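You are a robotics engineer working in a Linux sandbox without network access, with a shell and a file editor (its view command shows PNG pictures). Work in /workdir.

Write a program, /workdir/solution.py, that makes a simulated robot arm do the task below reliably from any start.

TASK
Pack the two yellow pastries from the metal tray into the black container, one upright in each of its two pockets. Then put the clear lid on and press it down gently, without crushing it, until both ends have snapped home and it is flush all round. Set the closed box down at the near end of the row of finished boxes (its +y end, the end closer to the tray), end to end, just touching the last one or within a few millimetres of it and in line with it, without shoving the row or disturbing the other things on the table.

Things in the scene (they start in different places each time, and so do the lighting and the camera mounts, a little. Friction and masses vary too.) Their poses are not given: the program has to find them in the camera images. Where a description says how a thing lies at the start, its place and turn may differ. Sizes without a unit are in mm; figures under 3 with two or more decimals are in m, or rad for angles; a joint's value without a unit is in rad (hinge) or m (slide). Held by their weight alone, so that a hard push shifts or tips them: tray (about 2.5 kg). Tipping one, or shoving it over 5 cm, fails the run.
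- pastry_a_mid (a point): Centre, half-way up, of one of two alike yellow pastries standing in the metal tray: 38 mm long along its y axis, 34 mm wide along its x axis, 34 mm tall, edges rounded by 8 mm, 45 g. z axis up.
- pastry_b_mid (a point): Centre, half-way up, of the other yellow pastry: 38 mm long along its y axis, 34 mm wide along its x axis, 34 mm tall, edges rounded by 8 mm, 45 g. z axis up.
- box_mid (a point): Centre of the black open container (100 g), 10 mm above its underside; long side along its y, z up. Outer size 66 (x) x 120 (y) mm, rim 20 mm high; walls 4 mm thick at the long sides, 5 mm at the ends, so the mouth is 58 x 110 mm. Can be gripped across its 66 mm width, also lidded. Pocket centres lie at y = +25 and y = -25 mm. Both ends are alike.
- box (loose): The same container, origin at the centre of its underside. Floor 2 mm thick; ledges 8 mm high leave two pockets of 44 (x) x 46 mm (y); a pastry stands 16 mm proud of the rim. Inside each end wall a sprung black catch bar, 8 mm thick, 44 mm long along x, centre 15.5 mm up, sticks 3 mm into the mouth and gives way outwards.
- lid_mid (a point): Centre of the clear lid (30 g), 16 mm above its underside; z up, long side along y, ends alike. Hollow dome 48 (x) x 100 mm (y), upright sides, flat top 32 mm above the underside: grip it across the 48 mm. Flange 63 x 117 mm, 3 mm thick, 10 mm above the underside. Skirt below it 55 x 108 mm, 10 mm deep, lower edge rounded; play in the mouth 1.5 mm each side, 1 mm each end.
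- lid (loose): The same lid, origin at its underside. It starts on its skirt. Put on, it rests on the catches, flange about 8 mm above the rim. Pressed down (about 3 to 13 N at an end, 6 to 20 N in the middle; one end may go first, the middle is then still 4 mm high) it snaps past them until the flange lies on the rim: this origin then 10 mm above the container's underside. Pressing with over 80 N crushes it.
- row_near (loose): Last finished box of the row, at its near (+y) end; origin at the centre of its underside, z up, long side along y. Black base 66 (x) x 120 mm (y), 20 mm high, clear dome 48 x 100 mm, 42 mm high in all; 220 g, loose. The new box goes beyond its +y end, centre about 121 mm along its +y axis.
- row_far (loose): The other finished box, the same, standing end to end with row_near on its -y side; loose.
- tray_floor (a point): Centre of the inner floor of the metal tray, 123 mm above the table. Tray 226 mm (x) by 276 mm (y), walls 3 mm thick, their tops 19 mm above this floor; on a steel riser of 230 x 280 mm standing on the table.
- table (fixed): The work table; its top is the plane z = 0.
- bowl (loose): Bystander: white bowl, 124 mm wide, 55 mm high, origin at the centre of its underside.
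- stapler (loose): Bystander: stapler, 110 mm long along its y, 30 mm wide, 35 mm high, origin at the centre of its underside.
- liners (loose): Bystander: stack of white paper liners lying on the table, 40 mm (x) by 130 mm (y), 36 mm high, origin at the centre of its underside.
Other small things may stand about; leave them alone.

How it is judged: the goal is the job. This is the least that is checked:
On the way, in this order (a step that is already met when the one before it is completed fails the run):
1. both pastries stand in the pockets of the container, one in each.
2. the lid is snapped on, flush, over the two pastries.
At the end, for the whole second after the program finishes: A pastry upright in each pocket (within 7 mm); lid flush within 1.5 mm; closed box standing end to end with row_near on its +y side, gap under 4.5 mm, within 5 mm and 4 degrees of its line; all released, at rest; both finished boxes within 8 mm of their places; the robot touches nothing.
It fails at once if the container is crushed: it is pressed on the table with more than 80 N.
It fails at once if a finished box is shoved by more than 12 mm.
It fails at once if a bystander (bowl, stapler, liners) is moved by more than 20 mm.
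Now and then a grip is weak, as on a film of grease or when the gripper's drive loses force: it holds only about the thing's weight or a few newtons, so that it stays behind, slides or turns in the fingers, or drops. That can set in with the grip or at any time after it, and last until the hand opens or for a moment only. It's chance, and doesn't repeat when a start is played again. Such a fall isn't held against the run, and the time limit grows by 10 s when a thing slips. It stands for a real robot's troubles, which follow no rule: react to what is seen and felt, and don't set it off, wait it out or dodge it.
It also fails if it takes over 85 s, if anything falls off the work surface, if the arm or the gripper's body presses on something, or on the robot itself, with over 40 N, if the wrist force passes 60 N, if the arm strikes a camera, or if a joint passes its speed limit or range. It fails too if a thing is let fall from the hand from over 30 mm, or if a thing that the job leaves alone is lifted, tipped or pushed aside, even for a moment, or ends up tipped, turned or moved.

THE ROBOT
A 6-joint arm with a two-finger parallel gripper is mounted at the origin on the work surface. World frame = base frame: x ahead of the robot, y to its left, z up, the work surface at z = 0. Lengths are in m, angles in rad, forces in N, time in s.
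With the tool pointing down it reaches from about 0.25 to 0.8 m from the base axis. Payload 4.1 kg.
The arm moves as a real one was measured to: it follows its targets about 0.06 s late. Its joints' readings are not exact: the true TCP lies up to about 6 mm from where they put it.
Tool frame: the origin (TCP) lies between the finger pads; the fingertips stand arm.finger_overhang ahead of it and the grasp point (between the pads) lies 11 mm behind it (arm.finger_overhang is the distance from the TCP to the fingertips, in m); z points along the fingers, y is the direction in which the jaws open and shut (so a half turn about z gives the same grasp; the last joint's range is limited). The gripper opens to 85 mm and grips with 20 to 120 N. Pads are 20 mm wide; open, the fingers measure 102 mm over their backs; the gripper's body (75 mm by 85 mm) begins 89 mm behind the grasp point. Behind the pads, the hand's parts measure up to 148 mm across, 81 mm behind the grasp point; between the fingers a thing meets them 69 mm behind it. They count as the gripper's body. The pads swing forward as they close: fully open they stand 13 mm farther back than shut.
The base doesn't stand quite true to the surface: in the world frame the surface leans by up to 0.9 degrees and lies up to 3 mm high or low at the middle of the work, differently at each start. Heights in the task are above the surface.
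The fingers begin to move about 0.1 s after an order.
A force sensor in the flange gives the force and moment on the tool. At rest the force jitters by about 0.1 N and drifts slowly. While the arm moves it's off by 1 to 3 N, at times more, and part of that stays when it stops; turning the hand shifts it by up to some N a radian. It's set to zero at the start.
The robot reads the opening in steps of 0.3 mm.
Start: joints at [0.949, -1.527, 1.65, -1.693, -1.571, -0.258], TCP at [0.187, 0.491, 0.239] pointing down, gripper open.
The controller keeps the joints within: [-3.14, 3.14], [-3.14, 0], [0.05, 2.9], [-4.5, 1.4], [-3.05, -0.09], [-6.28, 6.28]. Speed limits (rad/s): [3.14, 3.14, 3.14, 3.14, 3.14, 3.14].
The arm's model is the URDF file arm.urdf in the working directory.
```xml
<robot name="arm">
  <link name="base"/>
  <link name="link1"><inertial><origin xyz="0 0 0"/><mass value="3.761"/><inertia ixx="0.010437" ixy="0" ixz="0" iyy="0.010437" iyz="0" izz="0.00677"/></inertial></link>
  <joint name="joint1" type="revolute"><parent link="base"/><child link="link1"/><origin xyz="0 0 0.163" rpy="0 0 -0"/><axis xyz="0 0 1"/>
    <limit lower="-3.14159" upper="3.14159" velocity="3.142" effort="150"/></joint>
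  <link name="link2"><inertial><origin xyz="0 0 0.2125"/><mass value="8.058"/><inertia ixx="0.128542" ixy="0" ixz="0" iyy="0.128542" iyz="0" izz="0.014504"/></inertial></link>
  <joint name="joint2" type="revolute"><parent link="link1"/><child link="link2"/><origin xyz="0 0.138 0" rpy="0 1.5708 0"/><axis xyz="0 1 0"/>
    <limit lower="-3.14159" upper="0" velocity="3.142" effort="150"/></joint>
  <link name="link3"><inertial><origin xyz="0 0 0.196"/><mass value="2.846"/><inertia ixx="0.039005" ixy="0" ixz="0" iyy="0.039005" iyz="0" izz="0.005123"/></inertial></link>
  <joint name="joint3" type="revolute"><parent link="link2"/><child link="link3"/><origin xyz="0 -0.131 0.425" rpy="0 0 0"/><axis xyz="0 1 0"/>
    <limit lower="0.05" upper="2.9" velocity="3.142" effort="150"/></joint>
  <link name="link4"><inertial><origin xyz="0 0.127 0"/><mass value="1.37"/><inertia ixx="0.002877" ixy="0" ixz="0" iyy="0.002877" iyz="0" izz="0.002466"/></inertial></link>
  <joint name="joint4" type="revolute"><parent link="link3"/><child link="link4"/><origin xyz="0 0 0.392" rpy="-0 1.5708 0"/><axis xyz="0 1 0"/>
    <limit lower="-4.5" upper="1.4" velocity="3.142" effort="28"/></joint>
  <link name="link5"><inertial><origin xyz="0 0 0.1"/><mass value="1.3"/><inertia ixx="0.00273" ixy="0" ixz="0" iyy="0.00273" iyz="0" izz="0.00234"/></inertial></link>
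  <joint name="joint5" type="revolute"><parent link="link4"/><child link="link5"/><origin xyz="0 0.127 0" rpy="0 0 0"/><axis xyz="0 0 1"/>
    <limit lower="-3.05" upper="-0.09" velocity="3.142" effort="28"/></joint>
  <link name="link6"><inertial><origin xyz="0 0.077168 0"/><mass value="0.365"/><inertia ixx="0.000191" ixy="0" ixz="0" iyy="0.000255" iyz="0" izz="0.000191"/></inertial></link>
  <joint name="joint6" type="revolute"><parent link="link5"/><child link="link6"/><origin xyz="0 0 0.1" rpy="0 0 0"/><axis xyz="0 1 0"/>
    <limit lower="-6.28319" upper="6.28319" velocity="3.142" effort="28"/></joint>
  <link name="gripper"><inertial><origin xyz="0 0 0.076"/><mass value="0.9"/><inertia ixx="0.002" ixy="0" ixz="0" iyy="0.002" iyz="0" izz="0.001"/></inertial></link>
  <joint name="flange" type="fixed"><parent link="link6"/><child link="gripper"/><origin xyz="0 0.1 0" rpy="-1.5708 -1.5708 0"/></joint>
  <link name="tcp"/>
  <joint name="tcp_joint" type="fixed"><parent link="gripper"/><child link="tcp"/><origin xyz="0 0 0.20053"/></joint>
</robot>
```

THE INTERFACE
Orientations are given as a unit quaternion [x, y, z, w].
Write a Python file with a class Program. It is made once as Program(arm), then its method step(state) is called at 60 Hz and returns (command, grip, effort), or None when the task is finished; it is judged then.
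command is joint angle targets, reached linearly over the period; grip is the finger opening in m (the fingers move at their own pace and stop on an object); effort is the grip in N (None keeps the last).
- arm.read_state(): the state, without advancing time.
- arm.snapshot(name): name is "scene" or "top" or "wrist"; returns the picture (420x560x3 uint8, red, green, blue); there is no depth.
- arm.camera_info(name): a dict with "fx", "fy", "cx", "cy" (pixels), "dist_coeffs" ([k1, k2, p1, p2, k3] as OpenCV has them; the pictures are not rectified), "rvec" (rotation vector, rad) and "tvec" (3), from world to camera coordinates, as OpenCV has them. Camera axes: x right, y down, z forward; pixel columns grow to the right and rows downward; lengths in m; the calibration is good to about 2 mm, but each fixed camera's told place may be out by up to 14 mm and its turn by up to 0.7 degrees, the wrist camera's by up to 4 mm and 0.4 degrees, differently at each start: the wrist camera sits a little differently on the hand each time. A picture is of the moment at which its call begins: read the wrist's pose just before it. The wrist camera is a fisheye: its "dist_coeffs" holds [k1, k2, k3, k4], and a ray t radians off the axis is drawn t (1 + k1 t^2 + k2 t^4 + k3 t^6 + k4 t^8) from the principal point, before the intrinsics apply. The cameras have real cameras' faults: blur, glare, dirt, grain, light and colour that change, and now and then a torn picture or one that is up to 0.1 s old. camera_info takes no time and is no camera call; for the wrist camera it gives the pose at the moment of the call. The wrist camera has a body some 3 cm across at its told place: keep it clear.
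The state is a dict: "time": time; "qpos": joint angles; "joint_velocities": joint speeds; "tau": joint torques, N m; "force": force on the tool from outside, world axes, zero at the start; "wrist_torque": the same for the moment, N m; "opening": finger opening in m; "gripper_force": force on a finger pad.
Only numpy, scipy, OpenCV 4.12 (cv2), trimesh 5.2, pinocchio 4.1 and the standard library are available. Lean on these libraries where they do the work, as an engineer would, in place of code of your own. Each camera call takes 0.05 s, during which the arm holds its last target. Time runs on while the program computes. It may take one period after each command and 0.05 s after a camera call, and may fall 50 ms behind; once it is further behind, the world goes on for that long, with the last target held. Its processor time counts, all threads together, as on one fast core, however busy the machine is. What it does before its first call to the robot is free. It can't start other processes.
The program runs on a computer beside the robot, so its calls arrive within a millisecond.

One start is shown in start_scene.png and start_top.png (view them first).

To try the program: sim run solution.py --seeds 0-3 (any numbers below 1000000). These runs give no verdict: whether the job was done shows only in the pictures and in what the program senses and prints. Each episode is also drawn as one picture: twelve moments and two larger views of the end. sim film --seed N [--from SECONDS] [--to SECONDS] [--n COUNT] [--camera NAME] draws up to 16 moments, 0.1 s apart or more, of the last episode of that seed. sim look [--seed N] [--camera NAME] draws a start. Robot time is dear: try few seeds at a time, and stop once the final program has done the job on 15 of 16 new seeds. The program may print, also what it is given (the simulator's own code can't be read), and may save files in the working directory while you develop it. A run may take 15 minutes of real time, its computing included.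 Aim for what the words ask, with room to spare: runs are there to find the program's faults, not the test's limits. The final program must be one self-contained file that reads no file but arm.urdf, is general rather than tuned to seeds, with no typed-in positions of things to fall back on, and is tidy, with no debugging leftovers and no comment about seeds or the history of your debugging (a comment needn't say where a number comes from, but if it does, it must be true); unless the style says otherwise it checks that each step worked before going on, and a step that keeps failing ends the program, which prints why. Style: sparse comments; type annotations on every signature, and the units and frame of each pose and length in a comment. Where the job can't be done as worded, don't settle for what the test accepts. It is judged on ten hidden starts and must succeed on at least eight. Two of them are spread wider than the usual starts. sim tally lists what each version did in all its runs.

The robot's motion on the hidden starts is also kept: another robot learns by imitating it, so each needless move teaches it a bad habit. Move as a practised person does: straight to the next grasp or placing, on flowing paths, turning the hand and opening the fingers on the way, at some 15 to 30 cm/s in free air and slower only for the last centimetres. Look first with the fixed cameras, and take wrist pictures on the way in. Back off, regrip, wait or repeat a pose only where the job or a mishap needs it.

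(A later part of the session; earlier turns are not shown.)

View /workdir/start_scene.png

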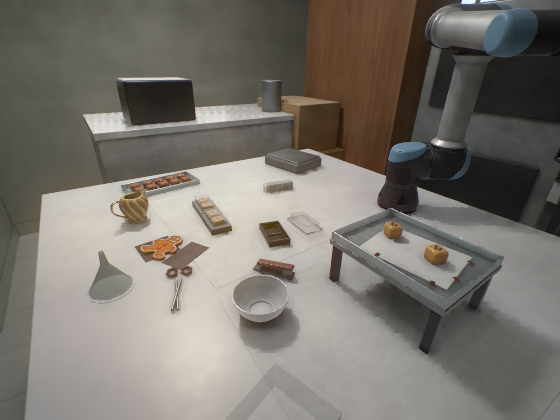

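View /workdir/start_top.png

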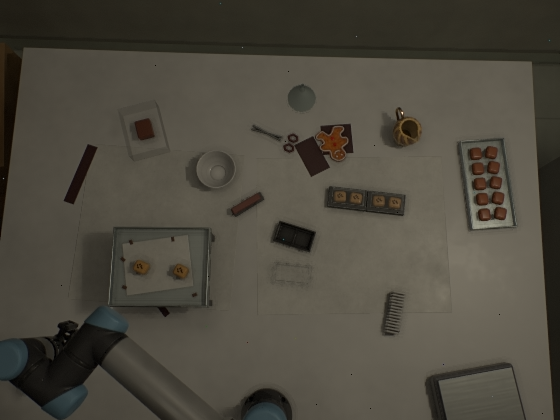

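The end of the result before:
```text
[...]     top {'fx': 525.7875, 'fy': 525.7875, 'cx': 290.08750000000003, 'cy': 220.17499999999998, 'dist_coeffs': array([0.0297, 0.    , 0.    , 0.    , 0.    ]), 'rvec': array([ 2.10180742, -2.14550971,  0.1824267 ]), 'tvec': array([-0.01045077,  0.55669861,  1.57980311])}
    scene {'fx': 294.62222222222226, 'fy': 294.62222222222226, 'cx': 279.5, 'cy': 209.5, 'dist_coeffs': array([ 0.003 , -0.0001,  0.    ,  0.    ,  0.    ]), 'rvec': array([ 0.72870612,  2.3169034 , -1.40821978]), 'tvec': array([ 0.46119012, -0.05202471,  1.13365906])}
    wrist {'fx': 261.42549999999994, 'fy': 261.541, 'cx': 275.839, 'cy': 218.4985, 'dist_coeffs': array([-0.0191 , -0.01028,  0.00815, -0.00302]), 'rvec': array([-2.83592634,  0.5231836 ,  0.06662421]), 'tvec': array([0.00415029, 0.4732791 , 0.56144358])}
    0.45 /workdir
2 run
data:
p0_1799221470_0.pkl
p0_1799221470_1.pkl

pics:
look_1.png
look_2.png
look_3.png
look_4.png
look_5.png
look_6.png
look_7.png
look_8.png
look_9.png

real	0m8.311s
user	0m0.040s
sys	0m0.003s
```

```bash
cd /workdir; rm data/*; cat > probe0.py <<'E'
import numpy as np, pickle, time, os, uuid
class Program:
    def __init__(s, arm):
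        d={'state':arm.read_state()}
        for c in ['top','scene','wrist']:
            d[c]=(arm.camera_info(c),[arm.snapshot(c) for _ in range(3)])
        f=f'data/{uuid.uuid4().hex}.pkl'
        pickle.dump(d,open(f,'wb')); print('DUMP',f)
    def step(s,st): return None
E
cat > run.py <<'E'
import subprocess,sys,re,os
prog,seeds,tag=sys.argv[1:4]
out=subprocess.run(['sim','run',prog,'--seeds',seeds]+sys.argv[4:],capture_output=True,text=True)
seed=None
for l in (out.stdout+out.stderr).splitlines():
    m=re.match(r'seed (\d+):',l)
    if m: seed=int(m[1])
    m=re.search(r'DUMP (\S+)',l)
    if m: os.rename(m[1],f'data/{tag}_{seed}.pkl')
    else: print(l)
E
python3 run.py probe0.py 0-15 p0 | grep -v -e peaks -e printed; cat > a.py <<'E'
import pickle,numpy as np,cv2,pinocchio as pin
np.set_printoptions(precision=4,suppress=True)
m=pin.buildModelFromUrdf('arm.urdf');D=m.createData()
for s in range(4):
    d=pickle.load(open(f'data/p0_{s}.pkl','rb'))
    pin.framesForwardKinematics(m,D,d['state']['qpos']);T=D.oMf[m.getFrameId('tcp')].homogeneous
    for c in ['top','scene','wrist']:
        i=d[c][0];C=np.eye(4);C[:3,:3]=cv2.Rodrigues(i['rvec'])[0];C[:3,3]=i['tvec'];C=np.linalg.inv(C)
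        print(c,C[:3,3],C[:3,2])
    if s<2: print(T);print(np.linalg.inv(T)@C)
E
python3 a.py
```

```text
seed 0: ran (1.75 s)
seed 1: ran (1.75 s)
seed 2: ran (1.75 s)
seed 3: ran (1.75 s)
seed 4: ran (1.75 s)
seed 5: ran (1.75 s)
seed 6: ran (1.75 s)
seed 7: ran (1.75 s)
seed 8: ran (1.75 s)
seed 9: ran (1.75 s)
seed 10: ran (1.75 s)
seed 11: ran (1.75 s)
seed 12: ran (1.75 s)
seed 13: ran (1.75 s)
seed 14: ran (1.75 s)
seed 15: ran (1.75 s)
16 run
top [ 0.2726 -0.0607  1.638 ] [ 0.1841  0.0057 -0.9829]
scene [0.9703 0.5823 0.5218] [-0.4995 -0.7174 -0.4857]
wrist [0.2103 0.5643 0.4202] [-0.0908 -0.2417 -0.9661]
[[ 0.3558  0.9346 -0.0001  0.1868]
 [ 0.9346 -0.3558 -0.0001  0.4906]
 [-0.0001 -0.     -1.      0.2391]
 [ 0.      0.      0.      1.    ]]
[[-0.0009 -0.9661 -0.2581  0.0772]
 [ 1.     -0.0012  0.0012 -0.0042]
 [-0.0015 -0.2581  0.9661 -0.1811]
 [ 0.      0.      0.      1.    ]]
top [ 0.2653 -0.0321  1.6536] [ 0.1786  0.0063 -0.9839]
scene [0.9822 0.5679 0.462 ] [-0.5238 -0.7199 -0.4554]
wrist [0.2103 0.5643 0.4202] [-0.0908 -0.2417 -0.9661]
[[ 0.3558  0.9346 -0.0001  0.1868]
 [ 0.9346 -0.3558 -0.0001  0.4906]
 [-0.0001 -0.     -1.      0.2391]
 [ 0.      0.      0.      1.    ]]
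[[-0.0009 -0.9661 -0.2581  0.0772]
 [ 1.     -0.0012  0.0012 -0.0042]
 [-0.0015 -0.2581  0.9661 -0.1811]
 [ 0.      0.      0.      1.    ]]
top [ 0.2588 -0.0377  1.6631] [ 0.1944 -0.0061 -0.9809]
scene [0.9856 0.594  0.499 ] [-0.4919 -0.7297 -0.4749]
wrist [0.2103 0.5643 0.4202] [-0.0908 -0.2417 -0.9661]
top [ 0.2506 -0.0438  1.6569] [ 0.1801  0.0065 -0.9836]
scene [0.9813 0.5834 0.5005] [-0.4912 -0.7281 -0.4781]
wrist [0.2103 0.5643 0.4202] [-0.0908 -0.2417 -0.9661]
```

```bash
cd /workdir; cat > rect.py <<'E'
import pickle,numpy as np,cv2
def rect(info,img,z,res=0.002,x0=0.15,x1=0.85,y0=-0.6,y1=0.65):
    xs=np.arange(x1,x0,-res);ys=np.arange(y1,y0,-res)
    X,Y=np.meshgrid(xs,ys,indexing='ij');P=np.stack([X,Y,X*0+z],-1).reshape(-1,3)
    K=np.array([[info['fx'],0,info['cx']],[0,info['fy'],info['cy']],[0,0,1]])
    uv=cv2.projectPoints(P,info['rvec'],info['tvec'],K,info['dist_coeffs'])[0].reshape(*X.shape,2).astype(np.float32)
    return cv2.remap(img,uv[...,0],uv[...,1],cv2.INTER_CUBIC)
if __name__=='__main__':
  for c in ['top','scene']:
    ims=[]
    for s in range(16):
        d=pickle.load(open(f'data/p0_{s}.pkl','rb'))
        im=rect(d[c][0],d[c][1][0],0.01);cv2.putText(im,str(s),(5,20),0,0.7,(255,0,0),2)
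        ims.append(im[...,::-1])
    cv2.imwrite(f'm_{c}.png',np.vstack([np.hstack(ims[i*3:i*3+3]) for i in range(5)]))
E
python3 rect.py
```

View /workdir/m_top.png

View /workdir/m_scene.png

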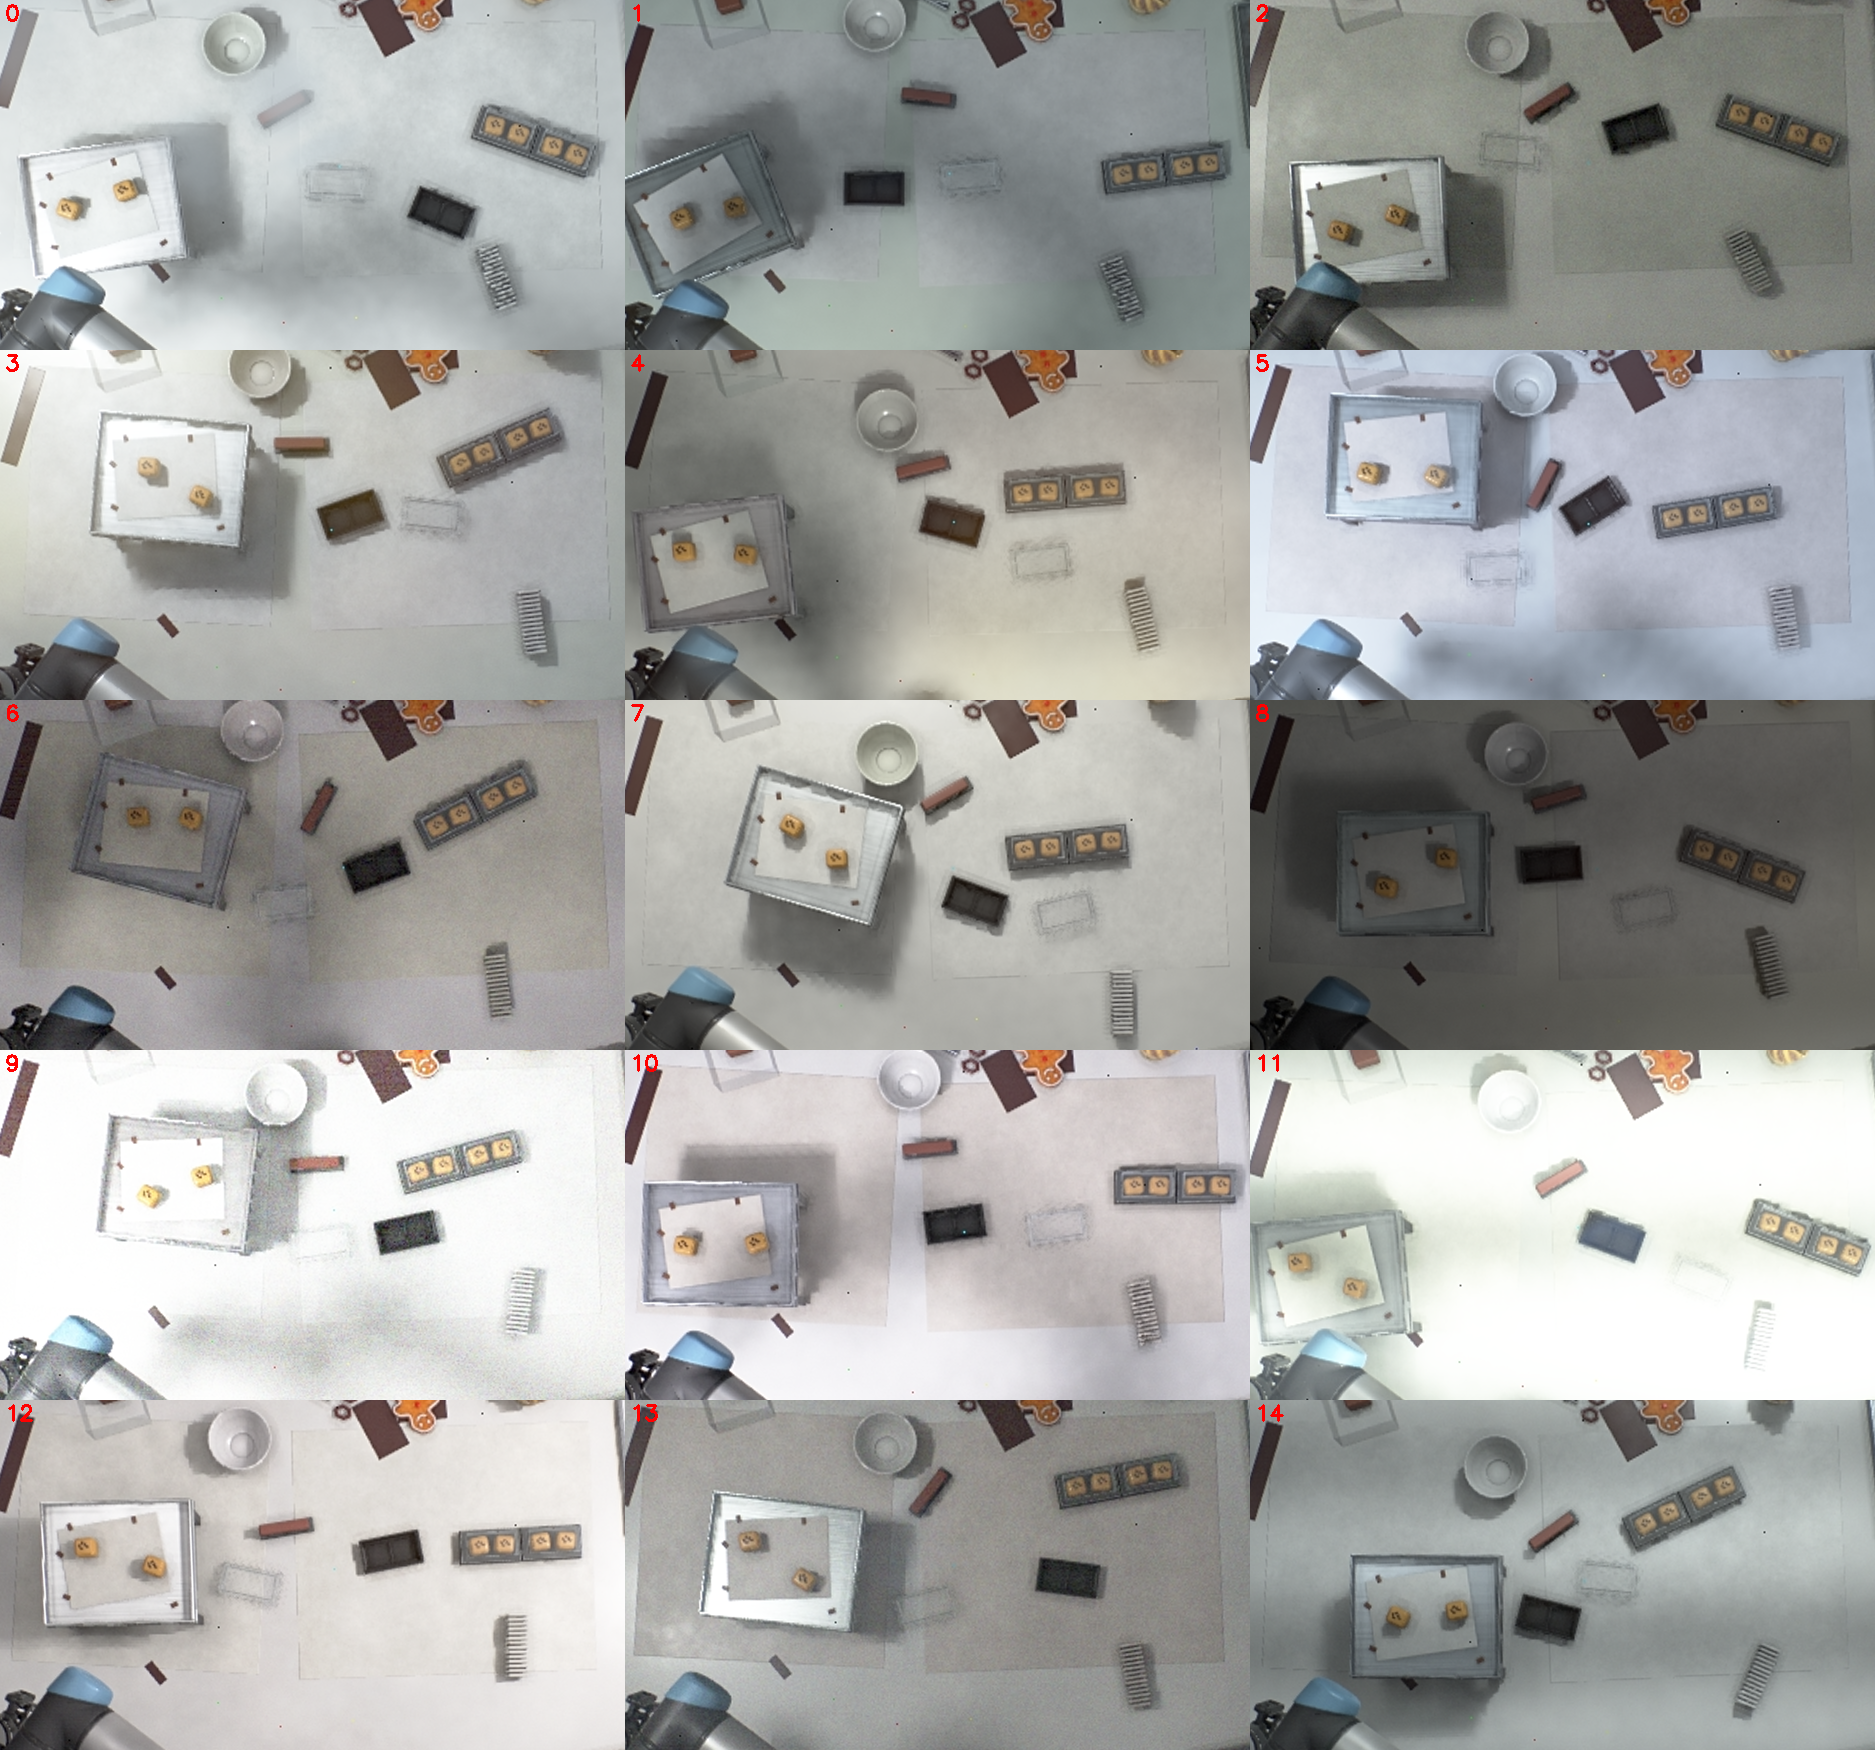

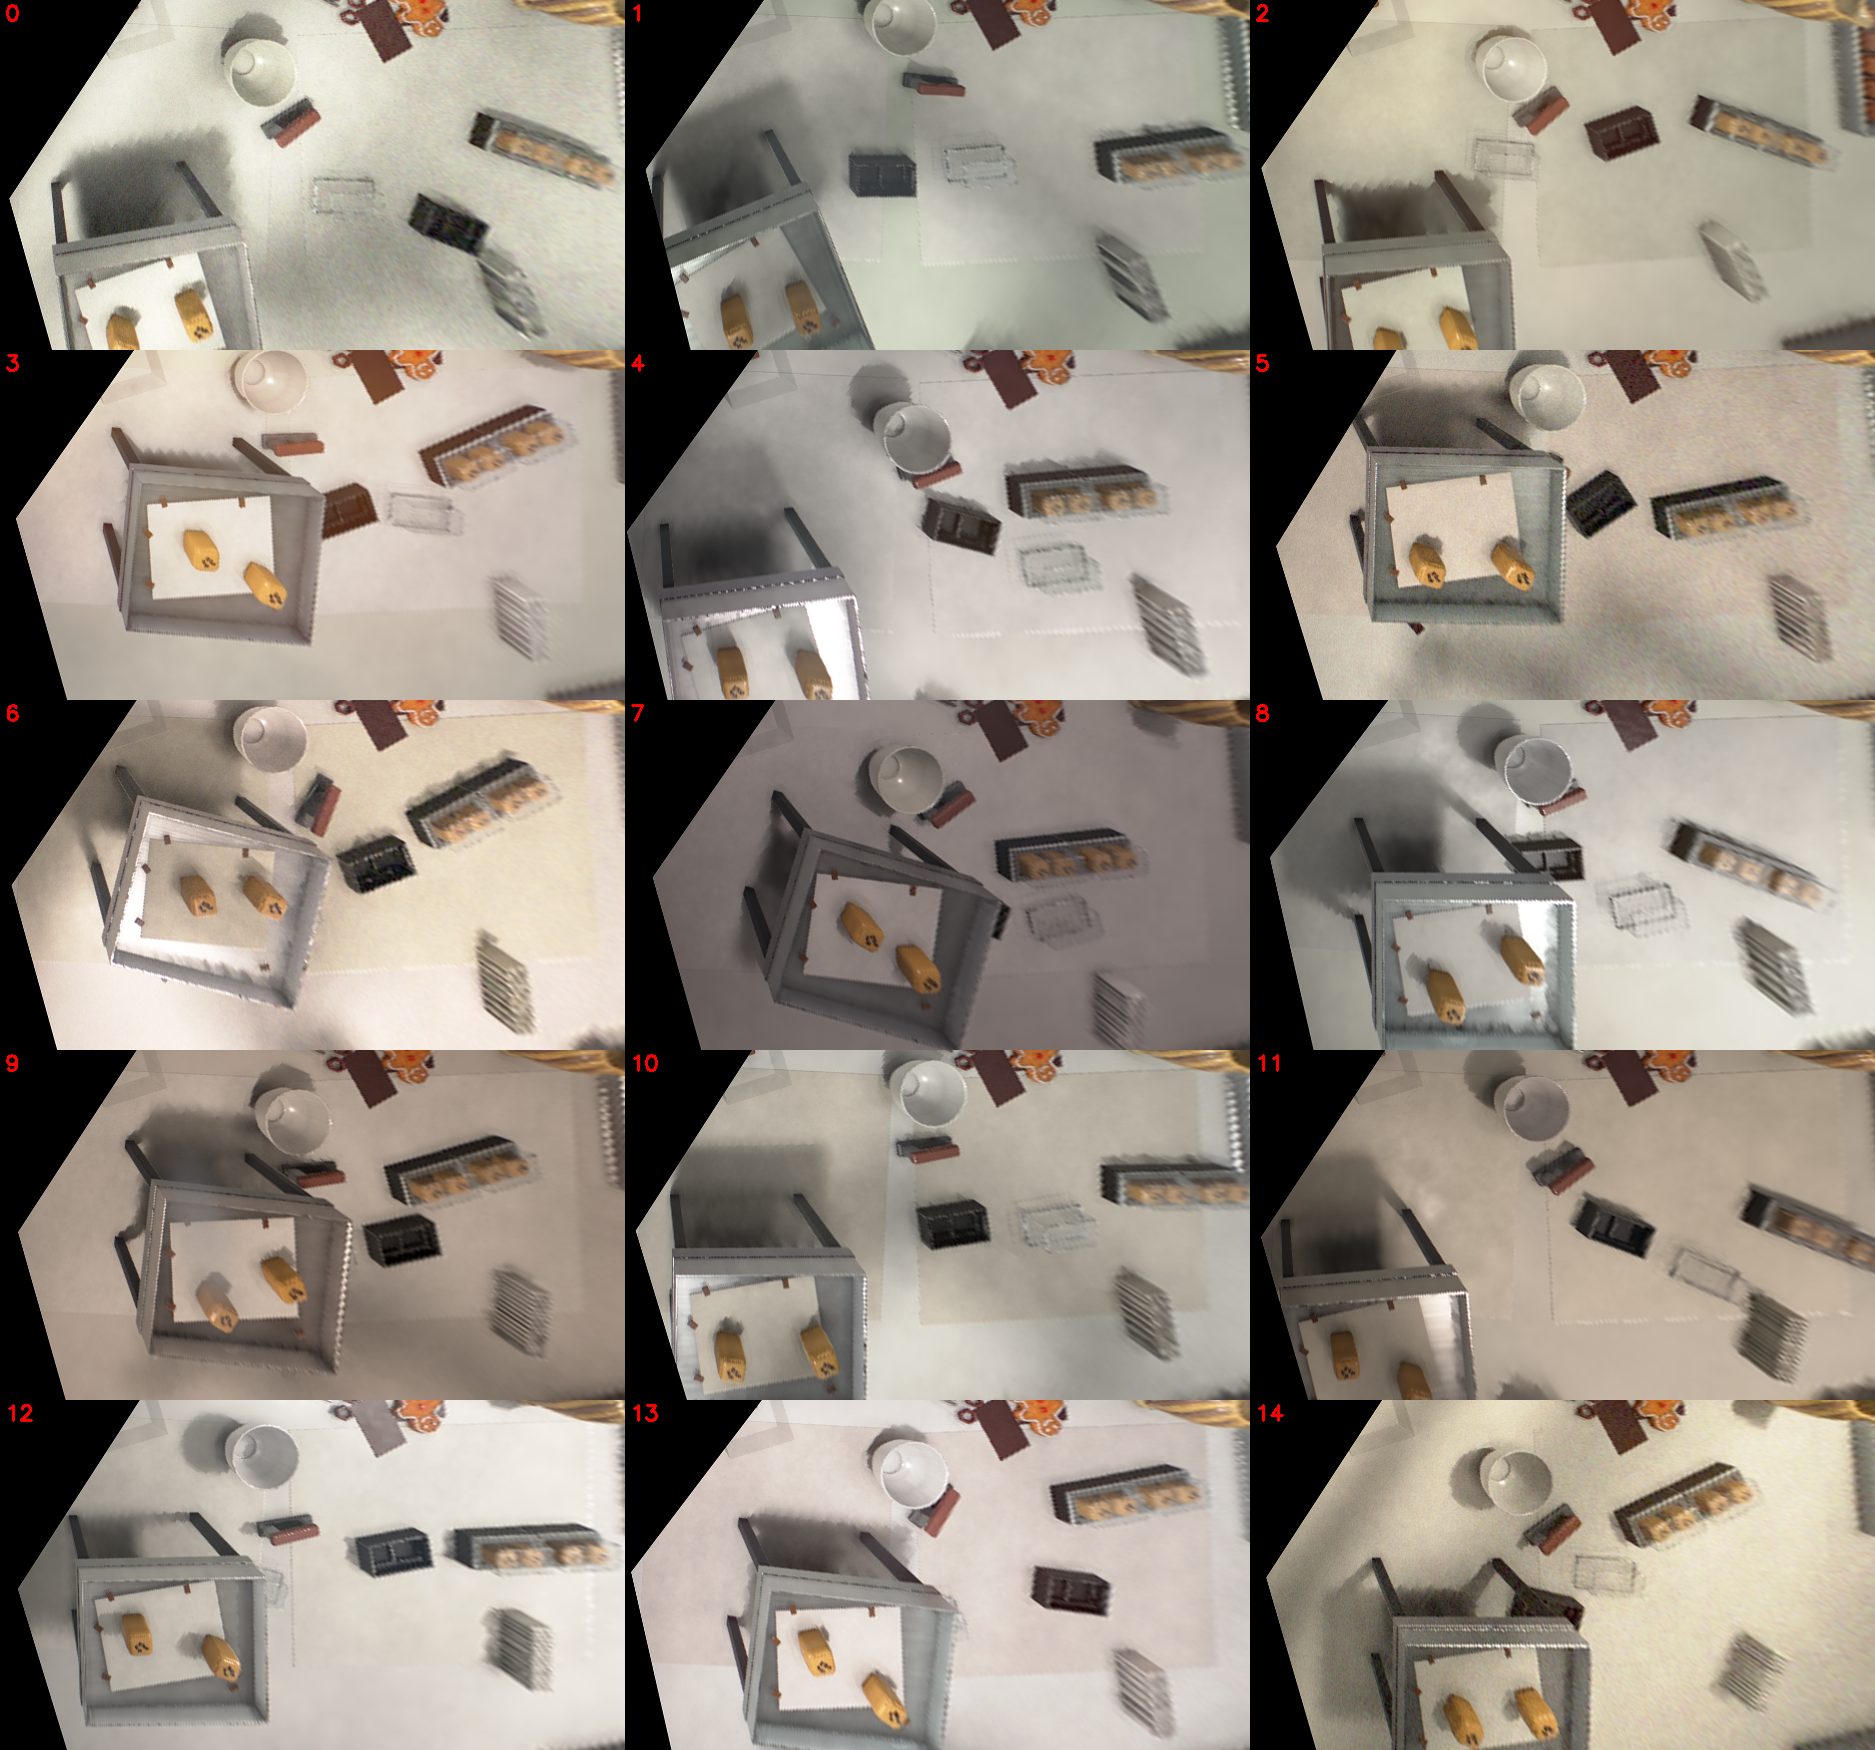

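```bash
cd /workdir; cat > probe1.py <<'E'
import numpy as np, pickle, uuid, pinocchio as pin
# pixel picks in the rectified mosaic: seed -> pastry, box, lid, row_near
PICK={0:[(124,188),(441,212),(335,184),(507,128)],3:[(200,146),(351,165),(432,164),(473,111)],9:[(203,125),(407,182),(325,191),(431,118)],13:[(181,178),(445,177),(297,207),(464,83)],8:[(196,156),(299,162),(394,208),(463,152)]}
class Program:
    def __init__(s, arm):
        s.arm=arm;s.m=pin.buildModelFromUrdf('arm.urdf');s.D=s.m.createData();s.f=s.m.getFrameId('tcp')
        t=arm.camera_info('top')['tvec']
        s.seed=min(PICK,key=lambda k:np.abs(pickle.load(open(f'data/p0_{k}.pkl','rb'))['top'][0]['tvec']-t).sum())
        s.q=arm.read_state()['qpos'].copy();T=s.fk(s.q);s.p=np.r_[T.translation,np.arctan2(T.rotation[1,0],T.rotation[0,0])]
        s.grip=0.085;s.shots=[];s.log=[];s.g=s.run()
    def fk(s,q):
        pin.framesForwardKinematics(s.m,s.D,q);return s.D.oMf[s.f].copy()
    def ik(s,p):
        c,n=np.cos(p[3]),np.sin(p[3]);G=pin.SE3(np.array([[c,n,0],[n,-c,0],[0,0,-1.]]),p[:3].copy())
        for _ in range(3):
            e=pin.log6(s.fk(s.q).actInv(G)).vector
            s.q=s.q+np.linalg.solve(pin.computeFrameJacobian(s.m,s.D,s.q,s.f),e)
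    def go(s,p,T=None,name=None):
        p=np.array(p,float);a=s.p.copy();T=T or max(0.5,np.linalg.norm((p-a)[:3])/0.2,abs(p[3]-a[3])/1.3);n=int(T*60)
        for i in range(1,n+1):
            u=i/n;s.p=a+(p-a)*(10*u**3-15*u**4+6*u**5);s.ik(s.p);yield
        if name:
            for _ in range(14): yield
            s.shots.append((name,s.arm.read_state(),s.arm.camera_info('wrist'),s.arm.snapshot('wrist')))
    def run(s):
        P=[np.array([0.85-v*0.002,0.65-u*0.002]) for u,v in PICK[s.seed]]
        c=np.array([0.26,-0.04]);P[0]=c+(P[0]-c)*(1.65-0.15)/1.64
        Y=-np.pi/2
        yield from s.go(s.p,name='start')
        yield from s.go([*P[0],0.24,Y],name='pastry')
        s.grip=0.06
        yield from s.go([*P[0],0.19,Y],name='pastry')
        s.grip=0.034
        for k,n in [(1,'box'),(2,'lid'),(3,'row')]:
            o=P[k]+([0,0.12] if k==3 else 0)
            yield from s.go([*o,0.2,Y],name=n)
            yield from s.go([*o,0.12,Y],name=n)
            yield from s.go([*o,0.07,Y],name=n)
            s.grip=[0,0.075,0.066,0.085][k]
            yield from s.go([*o,0.2,Y])
        f=f'data/{uuid.uuid4().hex}.pkl';pickle.dump((s.shots,s.log),open(f,'wb'));print('DUMP',f)
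    def step(s,st):
        s.log.append((st,s.q.copy(),s.grip))
        try: next(s.g)
        except StopIteration: return None
        return s.q,s.grip,30
E
for s in 0 9 13; do python3 run.py probe1.py $s p1; done
cat > show.py <<'E'
import pickle,sys,numpy as np,cv2
sh=pickle.load(open(sys.argv[1],'rb'))[0]
ims=[s[3][...,::-1].copy() for s in sh]
while len(ims)%3: ims.append(ims[0]*0)
cv2.imwrite(sys.argv[2],np.vstack([np.hstack(ims[i:i+3]) for i in range(0,len(ims),3)]))
E
python3 show.py data/p1_0.pkl m.png;python3 show.py data/p1_9.pkl m2.png; python3 show.py data/p1_13.pkl m3.png
```

View /workdir/m.png

View /workdir/m3.png

```text
seed 0: ran (18.1 s)
  peaks (forces smoothed over 0.04 s; joint_speed as a share of its limit): {'wrist_N': 2.17, 'joint_speed': 0.63}
  printed:
seed 0 drawn, picture: /workdir/pics/film_19_0.png
1 run
seed 9: ran (16.62 s)
  peaks (forces smoothed over 0.04 s; joint_speed as a share of its limit): {'wrist_N': 2.17, 'joint_speed': 0.49}
  printed:
seed 9 drawn, picture: /workdir/pics/film_20_9.png
1 run
seed 13: ran (18.42 s)
  peaks (forces smoothed over 0.04 s; joint_speed as a share of its limit): {'wrist_N': 2.2, 'joint_speed': 0.57}
  printed:
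seed 13 drawn, picture: /workdir/pics/film_21_13.png
1 run
```

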